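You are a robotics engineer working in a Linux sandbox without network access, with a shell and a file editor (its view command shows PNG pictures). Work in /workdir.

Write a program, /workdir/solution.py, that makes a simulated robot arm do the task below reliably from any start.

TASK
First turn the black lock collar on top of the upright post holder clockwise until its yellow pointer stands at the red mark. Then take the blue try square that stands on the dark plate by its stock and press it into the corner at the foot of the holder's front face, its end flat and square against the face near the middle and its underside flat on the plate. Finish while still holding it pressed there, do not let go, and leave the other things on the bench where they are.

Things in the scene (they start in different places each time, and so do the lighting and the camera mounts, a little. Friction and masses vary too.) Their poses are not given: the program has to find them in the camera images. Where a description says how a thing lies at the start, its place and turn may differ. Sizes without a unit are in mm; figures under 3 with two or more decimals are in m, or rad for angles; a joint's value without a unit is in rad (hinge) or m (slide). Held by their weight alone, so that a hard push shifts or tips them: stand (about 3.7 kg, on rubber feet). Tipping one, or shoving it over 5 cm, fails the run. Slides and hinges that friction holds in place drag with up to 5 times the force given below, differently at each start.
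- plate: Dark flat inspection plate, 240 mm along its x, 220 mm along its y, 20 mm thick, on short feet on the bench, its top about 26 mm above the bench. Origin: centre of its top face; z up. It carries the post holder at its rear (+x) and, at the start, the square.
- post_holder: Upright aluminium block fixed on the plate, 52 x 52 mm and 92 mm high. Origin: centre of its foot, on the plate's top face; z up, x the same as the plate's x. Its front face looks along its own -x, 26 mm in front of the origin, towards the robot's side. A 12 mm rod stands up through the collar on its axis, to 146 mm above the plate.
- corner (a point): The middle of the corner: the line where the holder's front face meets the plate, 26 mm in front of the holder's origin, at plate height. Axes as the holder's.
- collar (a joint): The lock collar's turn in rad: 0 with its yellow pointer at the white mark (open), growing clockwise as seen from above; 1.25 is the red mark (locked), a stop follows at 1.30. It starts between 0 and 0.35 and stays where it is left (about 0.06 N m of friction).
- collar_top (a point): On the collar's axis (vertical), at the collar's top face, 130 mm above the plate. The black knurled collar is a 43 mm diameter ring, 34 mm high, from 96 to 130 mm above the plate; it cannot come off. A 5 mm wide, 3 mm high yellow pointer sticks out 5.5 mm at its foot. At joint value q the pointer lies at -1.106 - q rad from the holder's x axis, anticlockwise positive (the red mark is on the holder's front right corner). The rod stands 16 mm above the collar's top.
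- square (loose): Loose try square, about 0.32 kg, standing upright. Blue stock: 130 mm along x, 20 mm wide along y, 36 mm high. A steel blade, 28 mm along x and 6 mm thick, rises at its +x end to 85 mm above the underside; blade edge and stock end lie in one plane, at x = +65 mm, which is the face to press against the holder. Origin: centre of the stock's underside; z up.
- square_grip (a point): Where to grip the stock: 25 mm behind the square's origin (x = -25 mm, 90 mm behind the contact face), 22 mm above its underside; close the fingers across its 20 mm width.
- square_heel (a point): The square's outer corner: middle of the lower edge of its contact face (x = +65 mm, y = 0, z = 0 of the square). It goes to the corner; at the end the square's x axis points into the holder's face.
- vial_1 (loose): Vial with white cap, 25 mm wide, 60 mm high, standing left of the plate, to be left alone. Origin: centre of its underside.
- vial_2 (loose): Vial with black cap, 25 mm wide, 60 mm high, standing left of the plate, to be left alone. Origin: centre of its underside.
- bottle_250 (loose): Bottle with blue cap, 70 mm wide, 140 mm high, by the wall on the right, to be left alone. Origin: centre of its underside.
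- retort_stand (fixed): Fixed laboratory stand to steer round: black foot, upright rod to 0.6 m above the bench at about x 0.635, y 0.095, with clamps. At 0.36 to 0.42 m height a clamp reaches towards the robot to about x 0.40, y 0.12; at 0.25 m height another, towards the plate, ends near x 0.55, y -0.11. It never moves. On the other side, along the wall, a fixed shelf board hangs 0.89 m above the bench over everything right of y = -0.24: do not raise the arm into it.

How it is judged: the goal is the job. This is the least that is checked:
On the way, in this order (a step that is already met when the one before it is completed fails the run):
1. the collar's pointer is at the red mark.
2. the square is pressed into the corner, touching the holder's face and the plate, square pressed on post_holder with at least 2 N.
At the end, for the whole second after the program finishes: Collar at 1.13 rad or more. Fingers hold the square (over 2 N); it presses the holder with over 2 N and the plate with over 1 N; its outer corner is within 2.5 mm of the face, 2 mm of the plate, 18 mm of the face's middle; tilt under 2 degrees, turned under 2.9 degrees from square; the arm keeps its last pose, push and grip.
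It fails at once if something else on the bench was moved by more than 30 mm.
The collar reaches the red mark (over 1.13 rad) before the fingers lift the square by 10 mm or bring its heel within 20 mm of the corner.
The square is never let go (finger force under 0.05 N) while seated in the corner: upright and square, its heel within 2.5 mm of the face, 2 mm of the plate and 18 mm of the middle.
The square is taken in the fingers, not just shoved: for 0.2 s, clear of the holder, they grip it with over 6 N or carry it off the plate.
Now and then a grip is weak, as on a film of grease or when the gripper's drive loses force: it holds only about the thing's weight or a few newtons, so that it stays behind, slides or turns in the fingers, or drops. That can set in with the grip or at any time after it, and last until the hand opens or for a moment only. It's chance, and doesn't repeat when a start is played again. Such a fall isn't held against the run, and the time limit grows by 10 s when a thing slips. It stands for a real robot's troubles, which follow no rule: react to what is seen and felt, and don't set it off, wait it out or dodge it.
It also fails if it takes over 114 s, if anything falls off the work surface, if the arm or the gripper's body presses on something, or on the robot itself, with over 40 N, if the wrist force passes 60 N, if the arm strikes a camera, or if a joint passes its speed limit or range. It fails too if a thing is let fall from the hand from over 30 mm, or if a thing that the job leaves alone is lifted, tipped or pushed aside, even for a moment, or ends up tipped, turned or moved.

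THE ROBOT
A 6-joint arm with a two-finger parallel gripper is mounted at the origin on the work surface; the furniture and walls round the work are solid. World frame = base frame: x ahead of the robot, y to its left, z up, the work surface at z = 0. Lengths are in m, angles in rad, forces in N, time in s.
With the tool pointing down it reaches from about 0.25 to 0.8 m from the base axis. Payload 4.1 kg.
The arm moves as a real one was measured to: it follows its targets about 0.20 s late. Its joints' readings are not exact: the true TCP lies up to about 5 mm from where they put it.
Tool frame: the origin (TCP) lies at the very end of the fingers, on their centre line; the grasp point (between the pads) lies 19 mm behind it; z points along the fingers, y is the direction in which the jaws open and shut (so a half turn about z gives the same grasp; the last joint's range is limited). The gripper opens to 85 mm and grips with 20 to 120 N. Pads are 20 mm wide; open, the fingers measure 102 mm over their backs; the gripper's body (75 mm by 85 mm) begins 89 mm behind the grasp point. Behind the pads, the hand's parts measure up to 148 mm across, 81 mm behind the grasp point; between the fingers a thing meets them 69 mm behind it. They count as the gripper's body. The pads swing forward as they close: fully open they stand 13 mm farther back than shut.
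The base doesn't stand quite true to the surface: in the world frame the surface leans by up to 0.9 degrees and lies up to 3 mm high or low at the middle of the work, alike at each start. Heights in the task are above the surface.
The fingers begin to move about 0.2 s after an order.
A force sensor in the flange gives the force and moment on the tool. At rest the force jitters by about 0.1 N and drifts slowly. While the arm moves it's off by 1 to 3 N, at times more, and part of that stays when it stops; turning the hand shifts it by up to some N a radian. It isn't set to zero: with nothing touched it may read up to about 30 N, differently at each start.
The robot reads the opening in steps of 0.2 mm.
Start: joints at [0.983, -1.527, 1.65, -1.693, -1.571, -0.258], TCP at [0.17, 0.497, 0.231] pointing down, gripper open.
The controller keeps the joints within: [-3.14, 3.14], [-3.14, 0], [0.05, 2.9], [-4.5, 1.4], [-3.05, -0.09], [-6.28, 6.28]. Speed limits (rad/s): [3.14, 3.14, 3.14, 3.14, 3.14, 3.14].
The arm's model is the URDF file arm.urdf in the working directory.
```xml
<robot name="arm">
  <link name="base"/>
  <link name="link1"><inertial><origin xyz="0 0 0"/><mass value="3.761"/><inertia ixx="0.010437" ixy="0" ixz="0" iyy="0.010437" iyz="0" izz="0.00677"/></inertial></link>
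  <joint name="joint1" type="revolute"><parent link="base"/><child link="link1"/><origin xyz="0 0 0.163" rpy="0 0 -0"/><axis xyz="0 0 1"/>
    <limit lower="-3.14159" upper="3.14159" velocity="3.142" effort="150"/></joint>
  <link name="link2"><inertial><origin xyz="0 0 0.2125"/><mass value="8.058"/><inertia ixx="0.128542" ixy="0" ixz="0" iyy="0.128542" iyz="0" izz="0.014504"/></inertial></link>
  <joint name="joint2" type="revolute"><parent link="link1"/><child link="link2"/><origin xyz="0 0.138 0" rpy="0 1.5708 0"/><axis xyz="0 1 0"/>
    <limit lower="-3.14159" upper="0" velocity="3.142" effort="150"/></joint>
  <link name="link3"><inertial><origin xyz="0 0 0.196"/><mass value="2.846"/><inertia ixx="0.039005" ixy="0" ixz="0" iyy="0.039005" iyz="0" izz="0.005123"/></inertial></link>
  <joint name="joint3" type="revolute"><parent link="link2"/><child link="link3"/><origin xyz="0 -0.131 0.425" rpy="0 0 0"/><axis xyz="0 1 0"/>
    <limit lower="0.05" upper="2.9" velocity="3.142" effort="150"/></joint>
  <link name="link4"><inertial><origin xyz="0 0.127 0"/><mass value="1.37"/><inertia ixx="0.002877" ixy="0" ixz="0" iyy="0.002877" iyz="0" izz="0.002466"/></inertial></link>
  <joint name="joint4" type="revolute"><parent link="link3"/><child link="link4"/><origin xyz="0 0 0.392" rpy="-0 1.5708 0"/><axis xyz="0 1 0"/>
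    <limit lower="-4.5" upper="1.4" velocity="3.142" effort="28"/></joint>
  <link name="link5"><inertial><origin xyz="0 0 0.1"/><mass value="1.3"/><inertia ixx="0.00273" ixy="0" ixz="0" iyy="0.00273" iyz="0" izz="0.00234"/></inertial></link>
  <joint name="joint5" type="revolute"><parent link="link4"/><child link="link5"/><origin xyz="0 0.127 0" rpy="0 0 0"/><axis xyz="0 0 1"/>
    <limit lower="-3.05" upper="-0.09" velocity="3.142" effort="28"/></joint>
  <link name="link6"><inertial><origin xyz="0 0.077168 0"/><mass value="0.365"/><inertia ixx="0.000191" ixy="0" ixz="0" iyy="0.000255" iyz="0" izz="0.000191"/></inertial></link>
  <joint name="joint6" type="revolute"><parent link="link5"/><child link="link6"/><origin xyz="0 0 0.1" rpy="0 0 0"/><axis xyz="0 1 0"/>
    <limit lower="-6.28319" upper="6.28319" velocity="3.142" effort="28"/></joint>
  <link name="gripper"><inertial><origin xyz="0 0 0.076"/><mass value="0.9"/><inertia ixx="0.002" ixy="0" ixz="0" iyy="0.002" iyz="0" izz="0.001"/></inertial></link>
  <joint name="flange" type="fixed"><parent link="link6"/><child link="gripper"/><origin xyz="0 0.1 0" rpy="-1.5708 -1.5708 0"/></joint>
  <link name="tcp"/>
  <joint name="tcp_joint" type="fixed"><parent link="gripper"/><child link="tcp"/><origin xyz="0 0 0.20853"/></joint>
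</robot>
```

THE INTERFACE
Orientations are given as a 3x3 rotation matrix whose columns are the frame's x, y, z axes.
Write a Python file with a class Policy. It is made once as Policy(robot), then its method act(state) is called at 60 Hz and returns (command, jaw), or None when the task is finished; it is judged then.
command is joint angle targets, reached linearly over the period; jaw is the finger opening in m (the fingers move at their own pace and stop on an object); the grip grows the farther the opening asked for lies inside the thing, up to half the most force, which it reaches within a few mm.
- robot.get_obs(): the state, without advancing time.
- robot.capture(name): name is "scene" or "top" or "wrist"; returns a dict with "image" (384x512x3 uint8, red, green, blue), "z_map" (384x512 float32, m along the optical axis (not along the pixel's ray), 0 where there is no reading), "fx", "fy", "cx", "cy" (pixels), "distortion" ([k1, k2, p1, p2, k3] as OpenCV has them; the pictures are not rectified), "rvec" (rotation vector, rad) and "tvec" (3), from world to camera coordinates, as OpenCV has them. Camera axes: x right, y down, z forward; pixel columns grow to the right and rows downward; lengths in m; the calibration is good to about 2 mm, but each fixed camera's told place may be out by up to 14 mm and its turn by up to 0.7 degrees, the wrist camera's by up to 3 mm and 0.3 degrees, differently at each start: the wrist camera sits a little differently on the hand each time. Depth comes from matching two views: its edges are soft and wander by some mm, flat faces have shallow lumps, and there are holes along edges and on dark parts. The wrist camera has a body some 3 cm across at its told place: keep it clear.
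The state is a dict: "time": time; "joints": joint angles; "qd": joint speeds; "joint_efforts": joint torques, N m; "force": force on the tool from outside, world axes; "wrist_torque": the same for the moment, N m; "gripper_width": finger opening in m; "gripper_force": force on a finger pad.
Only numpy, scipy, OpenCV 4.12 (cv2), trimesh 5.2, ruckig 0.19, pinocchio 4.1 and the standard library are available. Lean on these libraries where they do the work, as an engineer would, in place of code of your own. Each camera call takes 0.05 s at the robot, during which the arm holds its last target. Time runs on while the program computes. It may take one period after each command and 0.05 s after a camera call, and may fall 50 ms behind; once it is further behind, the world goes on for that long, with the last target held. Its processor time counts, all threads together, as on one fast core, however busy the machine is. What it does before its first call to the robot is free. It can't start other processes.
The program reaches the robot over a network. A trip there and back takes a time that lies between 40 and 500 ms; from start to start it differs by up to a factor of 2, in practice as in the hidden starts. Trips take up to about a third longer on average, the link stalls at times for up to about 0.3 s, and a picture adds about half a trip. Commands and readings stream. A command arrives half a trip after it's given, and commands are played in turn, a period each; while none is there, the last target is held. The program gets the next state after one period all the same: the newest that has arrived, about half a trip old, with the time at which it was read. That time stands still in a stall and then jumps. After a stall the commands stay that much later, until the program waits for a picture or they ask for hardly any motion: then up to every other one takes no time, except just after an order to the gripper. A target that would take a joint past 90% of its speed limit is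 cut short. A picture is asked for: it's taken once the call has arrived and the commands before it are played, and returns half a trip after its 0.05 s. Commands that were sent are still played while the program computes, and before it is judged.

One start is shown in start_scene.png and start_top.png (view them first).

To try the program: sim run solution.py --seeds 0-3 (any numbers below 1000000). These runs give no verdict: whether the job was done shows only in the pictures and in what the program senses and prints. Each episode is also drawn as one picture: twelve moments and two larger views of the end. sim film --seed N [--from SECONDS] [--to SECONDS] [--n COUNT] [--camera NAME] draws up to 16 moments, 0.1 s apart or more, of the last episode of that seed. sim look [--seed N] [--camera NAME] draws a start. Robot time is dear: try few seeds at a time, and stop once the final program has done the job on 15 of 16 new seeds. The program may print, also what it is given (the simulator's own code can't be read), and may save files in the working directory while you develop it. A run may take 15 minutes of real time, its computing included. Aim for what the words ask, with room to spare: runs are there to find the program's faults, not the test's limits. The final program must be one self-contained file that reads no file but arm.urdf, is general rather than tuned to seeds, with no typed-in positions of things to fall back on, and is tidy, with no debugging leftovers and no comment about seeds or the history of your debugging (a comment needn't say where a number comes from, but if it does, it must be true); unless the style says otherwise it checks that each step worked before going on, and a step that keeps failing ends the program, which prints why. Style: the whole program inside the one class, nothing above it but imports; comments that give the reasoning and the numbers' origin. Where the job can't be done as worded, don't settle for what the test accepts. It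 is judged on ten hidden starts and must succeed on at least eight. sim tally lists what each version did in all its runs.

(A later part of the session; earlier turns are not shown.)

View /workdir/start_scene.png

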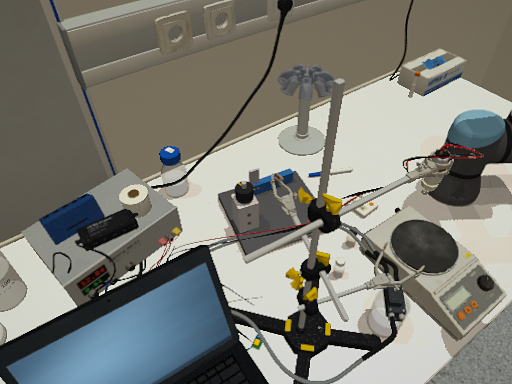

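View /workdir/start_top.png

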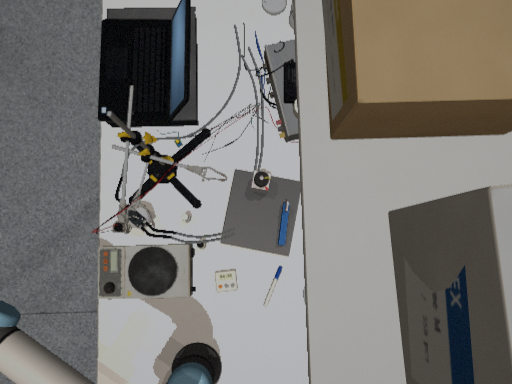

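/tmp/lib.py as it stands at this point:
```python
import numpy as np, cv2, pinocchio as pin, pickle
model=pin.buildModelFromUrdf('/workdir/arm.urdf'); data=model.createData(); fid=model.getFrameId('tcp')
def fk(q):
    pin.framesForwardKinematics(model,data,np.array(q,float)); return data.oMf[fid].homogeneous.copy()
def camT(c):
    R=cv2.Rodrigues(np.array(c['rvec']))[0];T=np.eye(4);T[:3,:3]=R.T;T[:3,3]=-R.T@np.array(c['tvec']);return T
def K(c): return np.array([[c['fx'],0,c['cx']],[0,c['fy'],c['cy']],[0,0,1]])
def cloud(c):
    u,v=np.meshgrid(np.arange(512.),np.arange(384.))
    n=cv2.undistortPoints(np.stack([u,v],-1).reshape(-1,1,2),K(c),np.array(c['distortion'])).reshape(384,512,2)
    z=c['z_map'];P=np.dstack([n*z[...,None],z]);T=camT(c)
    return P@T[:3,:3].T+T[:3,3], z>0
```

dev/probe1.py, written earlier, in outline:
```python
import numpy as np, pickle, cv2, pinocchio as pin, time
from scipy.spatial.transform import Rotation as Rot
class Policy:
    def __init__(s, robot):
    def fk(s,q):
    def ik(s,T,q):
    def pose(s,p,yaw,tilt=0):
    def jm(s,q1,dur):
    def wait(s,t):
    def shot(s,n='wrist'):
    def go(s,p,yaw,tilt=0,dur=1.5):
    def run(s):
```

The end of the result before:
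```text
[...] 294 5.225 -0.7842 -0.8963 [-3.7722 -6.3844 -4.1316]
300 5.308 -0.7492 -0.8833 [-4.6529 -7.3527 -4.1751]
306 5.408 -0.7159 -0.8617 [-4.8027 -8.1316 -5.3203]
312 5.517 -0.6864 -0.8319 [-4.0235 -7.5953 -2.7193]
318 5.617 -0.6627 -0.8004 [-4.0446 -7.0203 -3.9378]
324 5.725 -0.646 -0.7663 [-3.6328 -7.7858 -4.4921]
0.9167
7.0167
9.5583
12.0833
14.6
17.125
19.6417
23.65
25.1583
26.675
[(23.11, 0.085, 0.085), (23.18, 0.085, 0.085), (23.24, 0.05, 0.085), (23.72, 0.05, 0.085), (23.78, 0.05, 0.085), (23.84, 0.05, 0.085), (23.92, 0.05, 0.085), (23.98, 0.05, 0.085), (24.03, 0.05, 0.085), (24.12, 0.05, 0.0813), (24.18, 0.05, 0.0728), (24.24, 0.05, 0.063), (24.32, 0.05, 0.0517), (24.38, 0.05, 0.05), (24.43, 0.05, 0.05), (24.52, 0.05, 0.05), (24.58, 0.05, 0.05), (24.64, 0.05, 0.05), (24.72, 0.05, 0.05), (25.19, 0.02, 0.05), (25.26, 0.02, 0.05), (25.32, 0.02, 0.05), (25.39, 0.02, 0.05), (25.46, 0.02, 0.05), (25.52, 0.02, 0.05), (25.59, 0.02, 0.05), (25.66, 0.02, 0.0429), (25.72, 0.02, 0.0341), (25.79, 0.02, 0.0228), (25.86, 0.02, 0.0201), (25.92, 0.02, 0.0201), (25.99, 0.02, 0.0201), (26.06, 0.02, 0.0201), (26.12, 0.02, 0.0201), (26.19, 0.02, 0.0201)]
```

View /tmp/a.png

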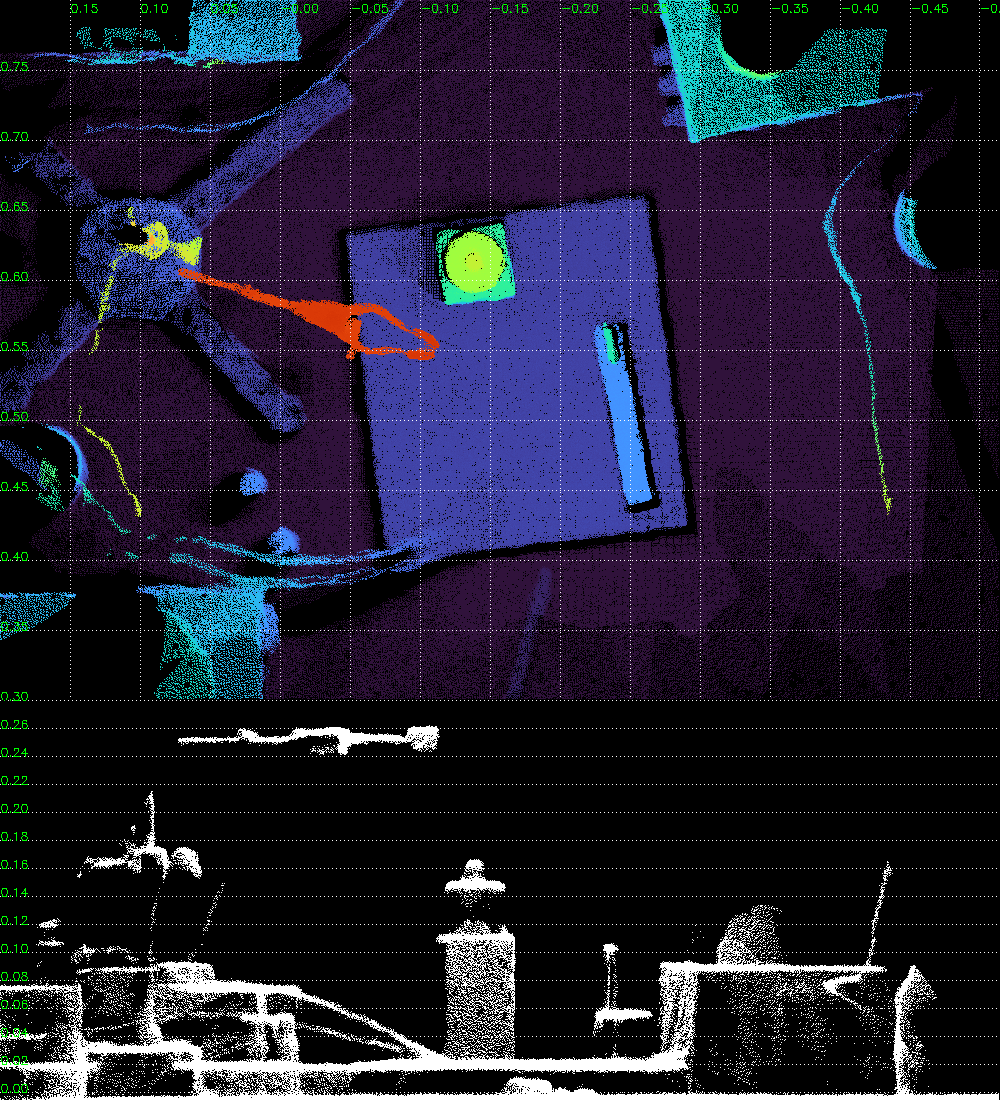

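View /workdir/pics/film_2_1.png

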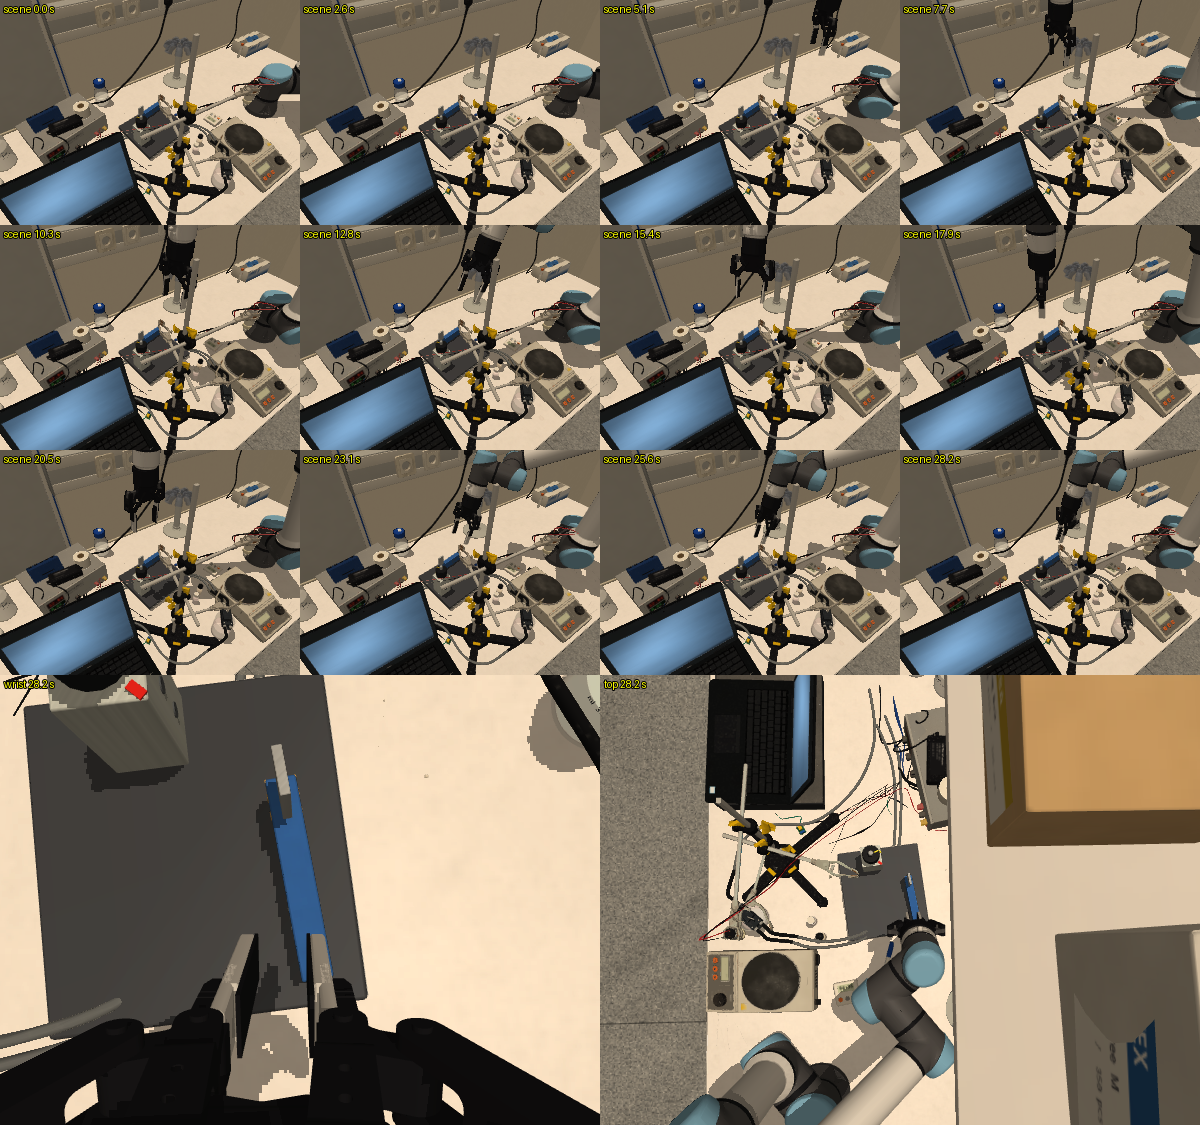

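```bash
cd /tmp; cat > m2.py <<'E'
from lib import *
np.set_printoptions(precision=4,suppress=True,linewidth=150)
S,L=pickle.load(open('/workdir/dev/probe1.pkl','rb'))
crops=[];rays={'red':[],'rod':[]}
for c in S[1:8]:
    P,ok=cloud(c); T=camT(c)
    m=ok&(abs(P[...,0]-0.51)<0.07)&(abs(P[...,1]+0.15)<0.06)&(P[...,2]<0.03)
    Q=P[m];A=np.c_[Q[:,:2]-[0.53,-0.16],np.ones(len(Q))];w=np.ones(len(Q),bool)
    for _ in range(4):
        k=np.linalg.lstsq(A[w],Q[w,2],rcond=None)[0];r=Q[:,2]-A@k;w=abs(r)<0.002
    H=P[...,2]-((P[...,:2]-[0.53,-0.16])@k[:2]+k[2])
    d=np.linalg.norm(P[...,:2]-[0.613,-0.138],axis=-1)
    hsv=cv2.cvtColor(c['image'],cv2.COLOR_RGB2HSV)
    blue=ok&(abs(hsv[...,0].astype(int)-108)<12)&(hsv[...,1]>120)&(H>0.028)&(H<0.045)
    top=ok&(d<0.03)&(H>0.12)
    print('plane',k,r[w].std().round(5),'collar',np.median(H[top&(d>0.01)&(d<0.017)]).round(4),'rod',np.median(H[top&(d<0.003)]).round(4),'stock',np.median(H[blue]).round(4),'bench',np.median(H[ok&(H<-0.015)&(d<0.2)]).round(4),'cen',P[top].mean(0), 'cam',T[:3,3])
    if top.sum()<500: continue
    v,u=np.argwhere(top).mean(0).astype(int)
    im=cv2.copyMakeBorder(c['image'],60,60,60,60,0)[v:v+120,u:u+120,::-1]
    crops.append(cv2.resize(im,None,fx=4,fy=4,interpolation=cv2.INTER_NEAREST))
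    red=(hsv[...,1]>150)&((hsv[...,0]<8)|(hsv[...,0]>172))&(hsv[...,2]>100)&cv2.dilate(top.astype(np.uint8),np.ones((41,41))).astype(bool)
    uv=np.argwhere(red).mean(0)[::-1];n=cv2.undistortPoints(uv.reshape(1,1,2),K(c),c['distortion']).ravel();dd=T[:3,:3]@np.r_[n,1];rays['red'].append((T[:3,3],dd/np.linalg.norm(dd)))
    print('   red depth',np.median(P[red&ok],0))
A=sum(np.eye(3)-np.outer(d,d) for o,d in rays['red']);b=sum((np.eye(3)-np.outer(d,d))@o for o,d in rays['red']);p=np.linalg.solve(A,b);print(p,[np.linalg.norm(np.cross(p-o,d)).round(5) for o,d in rays['red']])
cv2.imwrite('/tmp/a.png',np.vstack([np.hstack(crops[:3]),np.hstack(crops[3:6])]))
c=S[0];P,ok=cloud(c)
h=cv2.applyColorMap(np.clip((P[...,2]+0.03)/0.15*255,0,255).astype(np.uint8),cv2.COLORMAP_TURBO);h[~ok]=0
cv2.imwrite('/tmp/b.png',cv2.resize(np.hstack([h,c['image'][...,::-1]]),None,fx=1.6,fy=1.6))
E
python m2.py 2>&1 | grep -v -i warn
```

View /tmp/a.png

View /tmp/b.png

```text
  return _methods._mean(a, axis=axis, dtype=dtype,
  ret = ret.dtype.type(ret / rcount)
  print('plane',k,r[w].std().round(5),'collar',np.median(H[top&(d>0.01)&(d<0.017)]).round(4),'rod',np.median(H[top&(d<0.003)]).round(4),'stock',np.median(H[blue]).round(4),'bench',np.median(H[ok&(H<-0.015)&(d<0.2)]).round(4),'cen',P[top].mean(0), 'cam',T[:3,3])
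  ret = um.true_divide(
plane [-0.0114 -0.0019  0.0198] 0.00086 collar 0.1301 rod 0.1453 stock 0.0357 bench -0.026 cen [ 0.6109 -0.1401  0.1495] cam [ 0.5643 -0.2063  0.5174]
   red depth [ 0.594  -0.1607  0.111 ]
plane [-0.0135 -0.0028  0.0192] 0.00087 collar 0.1299 rod 0.1456 stock 0.0353 bench -0.026 cen [ 0.6115 -0.1372  0.1484] cam [ 0.5843 -0.0863  0.5174]
   red depth [ 0.5934 -0.1618  0.1105]
plane [-0.0097 -0.002   0.0185] 0.00086 collar 0.1297 rod 0.1455 stock 0.0354 bench -0.0261 cen [ 0.6095 -0.1382  0.148 ] cam [ 0.4863 -0.1463  0.5077]
   red depth [ 0.5957 -0.1605  0.11  ]
plane [-0.0097 -0.0021  0.0194] 0.00084 collar 0.1298 rod 0.1458 stock 0.0356 bench -0.026 cen [ 0.6113 -0.1399  0.1492] cam [ 0.5687 -0.1609  0.508 ]
   red depth [ 0.5948 -0.1627  0.1111]
plane [-0.011  -0.0014  0.02  ] 0.00084 collar 0.3893 rod 0.4017 stock 0.0355 bench -0.0263 cen [ 0.6146 -0.1436  0.3525] cam [ 0.6634 -0.1664  0.4974]
   red depth [ 0.5946 -0.1607  0.1109]
plane [-0.0101 -0.0018  0.0198] 0.00086 collar 0.3975 rod 0.4032 stock 0.0357 bench -0.0261 cen [ 0.6163 -0.1416  0.3541] cam [ 0.5954 -0.193   0.4974]
   red depth [ 0.5983 -0.1593  0.1115]
plane [-0.0097 -0.001   0.0194] 0.00071 collar nan rod nan stock 0.0358 bench -0.0261 cen [nan nan nan] cam [ 0.4661 -0.2463  0.348 ]
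[ 0.5926 -0.1506  0.2185] [np.float64(0.02299), np.float64(0.0088), np.float64(0.02723), np.float64(0.0127), np.float64(0.02395), np.float64(0.04959)]
```

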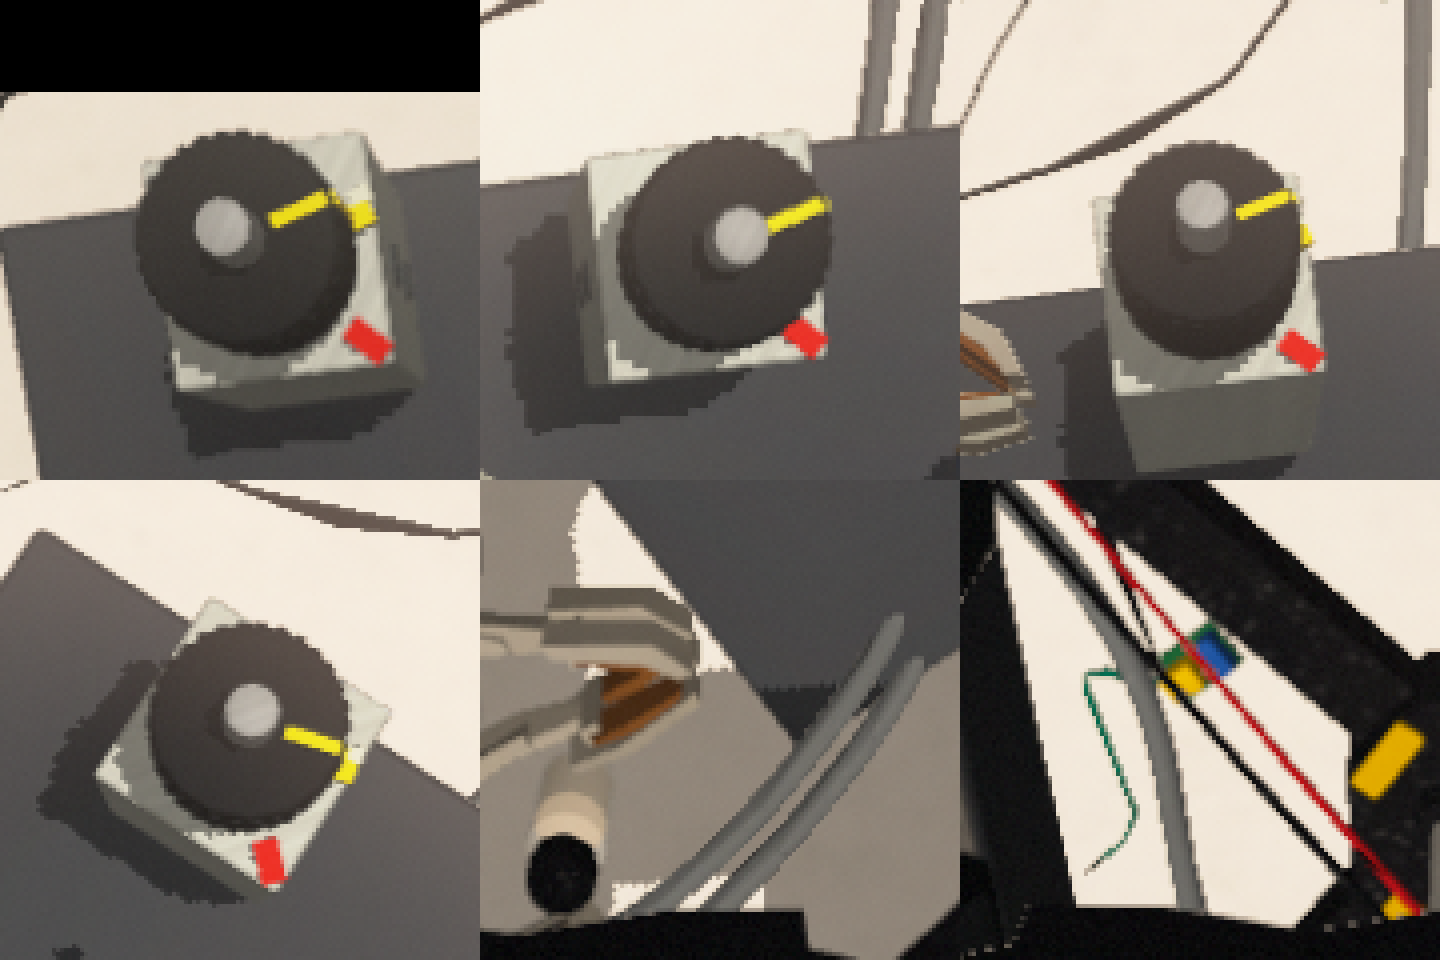

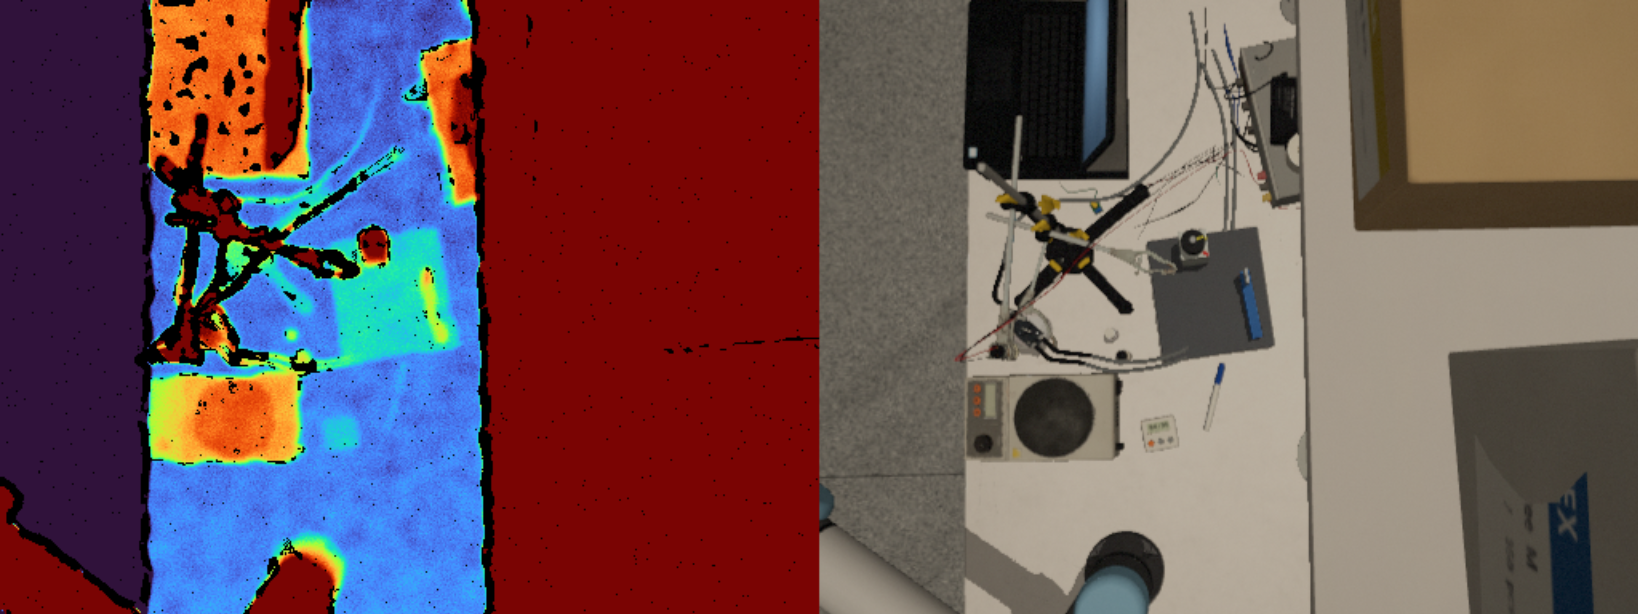

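```bash
cd /tmp; cat > m3.py <<'E'
from lib import *
np.set_printoptions(precision=3,suppress=True,linewidth=150)
d=pickle.load(open('/workdir/probe0.pkl','rb'))
c=d['scene'];P,ok=cloud(c)
g=cv2.morphologyEx(c['z_map'],cv2.MORPH_GRADIENT,np.ones((3,3)));ok&=g<0.03
m=ok&(P[...,0]>0.1)&(P[...,0]<0.36)&(P[...,1]<-0.28)&(P[...,1]>-0.48)&(P[...,2]>0.005)
Q=P[m]
for z in np.arange(0,0.34,0.02):
    k=Q[(Q[:,2]>z)&(Q[:,2]<z+0.02)]
    if len(k)>5: print(round(z,2),len(k),np.percentile(k[:,0],[1,99]),np.percentile(k[:,1],[1,99]))
print(np.percentile(Q[:,2],[90,95,99,99.8]))
import sys;sys.path.insert(0,'/workdir/dev');import os;os.chdir('/workdir')
from probe1 import Policy
p=Policy(None)
for xy in [(0.39,-0.34),(0.41,-0.36),(0.46,-0.35),(0.38,-0.28),(0.46,-0.24)]:
  for yaw in (-0.6,0,0.4):
    for t in (-0.15,0,0.3):
        q=p.ik(p.pose([*xy,0.028],yaw,t),np.array([-0.8,-1.5,1.9,-2,-1.57,-0.8]))
        pin.forwardKinematics(model,data,q)
        print(xy,yaw,t,[data.oMi[i].translation for i in (4,5,6)])
E
python m3.py; cd /workdir; for s in 2 9 10 11; do sim look --seed $s --camera scene; done;  python -c "
import cv2,numpy as np
ims=[cv2.imread(f'pics/look_{i}.png') for i in range(26,30)]
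cv2.imwrite('/tmp/a.png',np.vstack([np.hstack(ims[:2]),np.hstack(ims[2:])]))"
```

View /tmp/a.png

```text
0.0 87 [0.194 0.244] [-0.437 -0.383]
0.02 63 [0.21  0.241] [-0.426 -0.398]
0.04 46 [0.212 0.233] [-0.423 -0.4  ]
0.06 36 [0.215 0.23 ] [-0.417 -0.4  ]
0.08 29 [0.215 0.228] [-0.41  -0.398]
0.1 28 [0.213 0.228] [-0.412 -0.4  ]
0.12 34 [0.215 0.232] [-0.415 -0.4  ]
0.18 22 [0.222 0.294] [-0.475 -0.349]
0.2 265 [0.216 0.298] [-0.473 -0.345]
0.22 438 [0.183 0.284] [-0.46  -0.355]
[0.393 0.401 0.408 0.409]
(0.39, -0.34) -0.6 -0.15 [array([ 0.267, -0.36 ,  0.347]), array([ 0.37 , -0.286,  0.347]), array([ 0.428, -0.366,  0.333])]
(0.39, -0.34) -0.6 0 [array([ 0.229, -0.328,  0.337]), array([ 0.334, -0.257,  0.337]), array([ 0.39 , -0.34 ,  0.337])]
(0.39, -0.34) -0.6 0.3 [array([ 0.157, -0.266,  0.296]), array([ 0.268, -0.204,  0.296]), array([ 0.315, -0.289,  0.323])]
(0.39, -0.34) 0 -0.15 [array([ 0.275, -0.34 ,  0.342]), array([ 0.375, -0.262,  0.342]), array([ 0.436, -0.34 ,  0.333])]
(0.39, -0.34) 0 0 [array([ 0.229, -0.328,  0.337]), array([ 0.334, -0.257,  0.337]), array([ 0.39 , -0.34 ,  0.337])]
(0.39, -0.34) 0 0.3 [array([ 0.142, -0.301,  0.31 ]), array([ 0.258, -0.249,  0.31 ]), array([ 0.299, -0.34 ,  0.323])]
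(0.39, -0.34) 0.4 -0.15 [array([ 0.271, -0.324,  0.337]), array([ 0.37 , -0.244,  0.337]), array([ 0.432, -0.322,  0.333])]
(0.39, -0.34) 0.4 0 [array([ 0.229, -0.328,  0.337]), array([ 0.334, -0.257,  0.337]), array([ 0.39 , -0.34 ,  0.337])]
(0.39, -0.34) 0.4 0.3 [array([ 0.15 , -0.333,  0.323]), array([ 0.267, -0.284,  0.323]), array([ 0.306, -0.376,  0.323])]
(0.41, -0.36) -0.6 -0.15 [array([ 0.287, -0.381,  0.347]), array([ 0.39 , -0.306,  0.347]), array([ 0.448, -0.386,  0.333])]
(0.41, -0.36) -0.6 0 [array([ 0.249, -0.35 ,  0.337]), array([ 0.353, -0.278,  0.337]), array([ 0.41 , -0.36 ,  0.337])]
(0.41, -0.36) -0.6 0.3 [array([ 0.177, -0.289,  0.296]), array([ 0.286, -0.225,  0.296]), array([ 0.335, -0.309,  0.323])]
(0.41, -0.36) 0 -0.15 [array([ 0.295, -0.361,  0.342]), array([ 0.394, -0.282,  0.342]), array([ 0.456, -0.36 ,  0.333])]
(0.41, -0.36) 0 0 [array([ 0.249, -0.35 ,  0.337]), array([ 0.353, -0.278,  0.337]), array([ 0.41 , -0.36 ,  0.337])]
(0.41, -0.36) 0 0.3 [array([ 0.162, -0.325,  0.31 ]), array([ 0.276, -0.27 ,  0.31 ]), array([ 0.319, -0.36 ,  0.323])]
(0.41, -0.36) 0.4 -0.15 [array([ 0.291, -0.345,  0.337]), array([ 0.389, -0.265,  0.337]), array([ 0.452, -0.342,  0.333])]
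(0.41, -0.36) 0.4 0 [array([ 0.249, -0.35 ,  0.337]), array([ 0.353, -0.278,  0.337]), array([ 0.41 , -0.36 ,  0.337])]
(0.41, -0.36) 0.4 0.3 [array([ 0.169, -0.357,  0.322]), array([ 0.285, -0.304,  0.322]), array([ 0.326, -0.396,  0.323])]
(0.46, -0.35) -0.6 -0.15 [array([ 0.337, -0.383,  0.348]), array([ 0.434, -0.301,  0.348]), array([ 0.498, -0.376,  0.333])]
(0.46, -0.35) -0.6 0 [array([ 0.298, -0.353,  0.337]), array([ 0.397, -0.273,  0.337]), array([ 0.46 , -0.35 ,  0.337])]
(0.46, -0.35) -0.6 0.3 [array([ 0.226, -0.296,  0.295]), array([ 0.328, -0.221,  0.295]), array([ 0.385, -0.299,  0.323])]
(0.46, -0.35) 0 -0.15 [array([ 0.345, -0.363,  0.343]), array([ 0.439, -0.277,  0.343]), array([ 0.506, -0.35 ,  0.333])]
(0.46, -0.35) 0 0 [array([ 0.298, -0.353,  0.337]), array([ 0.397, -0.273,  0.337]), array([ 0.46 , -0.35 ,  0.337])]
(0.46, -0.35) 0 0.3 [array([ 0.209, -0.331,  0.307]), array([ 0.318, -0.266,  0.307]), array([ 0.369, -0.35 ,  0.323])]
(0.46, -0.35) 0.4 -0.15 [array([ 0.342, -0.348,  0.338]), array([ 0.433, -0.26 ,  0.338]), array([ 0.502, -0.332,  0.333])]
(0.46, -0.35) 0.4 0 [array([ 0.298, -0.353,  0.337]), array([ 0.397, -0.273,  0.337]), array([ 0.46 , -0.35 ,  0.337])]
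(0.46, -0.35) 0.4 0.3 [array([ 0.216, -0.362,  0.319]), array([ 0.326, -0.299,  0.319]), array([ 0.376, -0.386,  0.323])]
(0.38, -0.28) -0.6 -0.15 [array([ 0.257, -0.308,  0.347]), array([ 0.356, -0.229,  0.347]), array([ 0.418, -0.306,  0.333])]
(0.38, -0.28) -0.6 0 [array([ 0.218, -0.277,  0.337]), array([ 0.32 , -0.2  ,  0.337]), array([ 0.38 , -0.28 ,  0.337])]
(0.38, -0.28) -0.6 0.3 [array([ 0.146, -0.216,  0.295]), array([ 0.253, -0.147,  0.295]), array([ 0.305, -0.229,  0.323])]
(0.38, -0.28) 0 -0.15 [array([ 0.265, -0.289,  0.343]), array([ 0.36 , -0.205,  0.343]), array([ 0.426, -0.28 ,  0.333])]
(0.38, -0.28) 0 0 [array([ 0.218, -0.277,  0.337]), array([ 0.32 , -0.2  ,  0.337]), array([ 0.38 , -0.28 ,  0.337])]
(0.38, -0.28) 0 0.3 [array([ 0.131, -0.248,  0.309]), array([ 0.245, -0.191,  0.309]), array([ 0.289, -0.28 ,  0.323])]
(0.38, -0.28) 0.4 -0.15 [array([ 0.261, -0.274,  0.338]), array([ 0.355, -0.188,  0.338]), array([ 0.422, -0.262,  0.333])]
(0.38, -0.28) 0.4 0 [array([ 0.218, -0.277,  0.337]), array([ 0.32 , -0.2  ,  0.337]), array([ 0.38 , -0.28 ,  0.337])]
(0.38, -0.28) 0.4 0.3 [array([ 0.139, -0.279,  0.322]), array([ 0.254, -0.225,  0.322]), array([ 0.296, -0.316,  0.323])]
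(0.46, -0.24) -0.6 -0.15 [array([ 0.34 , -0.295,  0.348]), array([ 0.424, -0.2  ,  0.348]), array([ 0.498, -0.266,  0.333])]
(0.46, -0.24) -0.6 0 [array([ 0.3  , -0.266,  0.337]), array([ 0.386, -0.172,  0.337]), array([ 0.46 , -0.24 ,  0.337])]
(0.46, -0.24) -0.6 0.3 [array([ 0.228, -0.213,  0.294]), array([ 0.316, -0.122,  0.294]), array([ 0.385, -0.189,  0.323])]
(0.46, -0.24) 0 -0.15 [array([ 0.349, -0.276,  0.345]), array([ 0.429, -0.177,  0.345]), array([ 0.506, -0.24 ,  0.333])]
(0.46, -0.24) 0 0 [array([ 0.3  , -0.266,  0.337]), array([ 0.386, -0.172,  0.337]), array([ 0.46 , -0.24 ,  0.337])]
(0.46, -0.24) 0 0.3 [array([ 0.208, -0.244,  0.304]), array([ 0.307, -0.164,  0.304]), array([ 0.369, -0.24 ,  0.323])]
(0.46, -0.24) 0.4 -0.15 [array([ 0.346, -0.261,  0.34 ]), array([ 0.424, -0.161,  0.34 ]), array([ 0.502, -0.222,  0.333])]
(0.46, -0.24) 0.4 0 [array([ 0.3  , -0.266,  0.337]), array([ 0.386, -0.172,  0.337]), array([ 0.46 , -0.24 ,  0.337])]
(0.46, -0.24) 0.4 0.3 [array([ 0.215, -0.272,  0.315]), array([ 0.316, -0.196,  0.315]), array([ 0.376, -0.276,  0.323])]
picture: /workdir/pics/look_26.png
picture: /workdir/pics/look_27.png
picture: /workdir/pics/look_28.png
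picture: /workdir/pics/look_29.png
```

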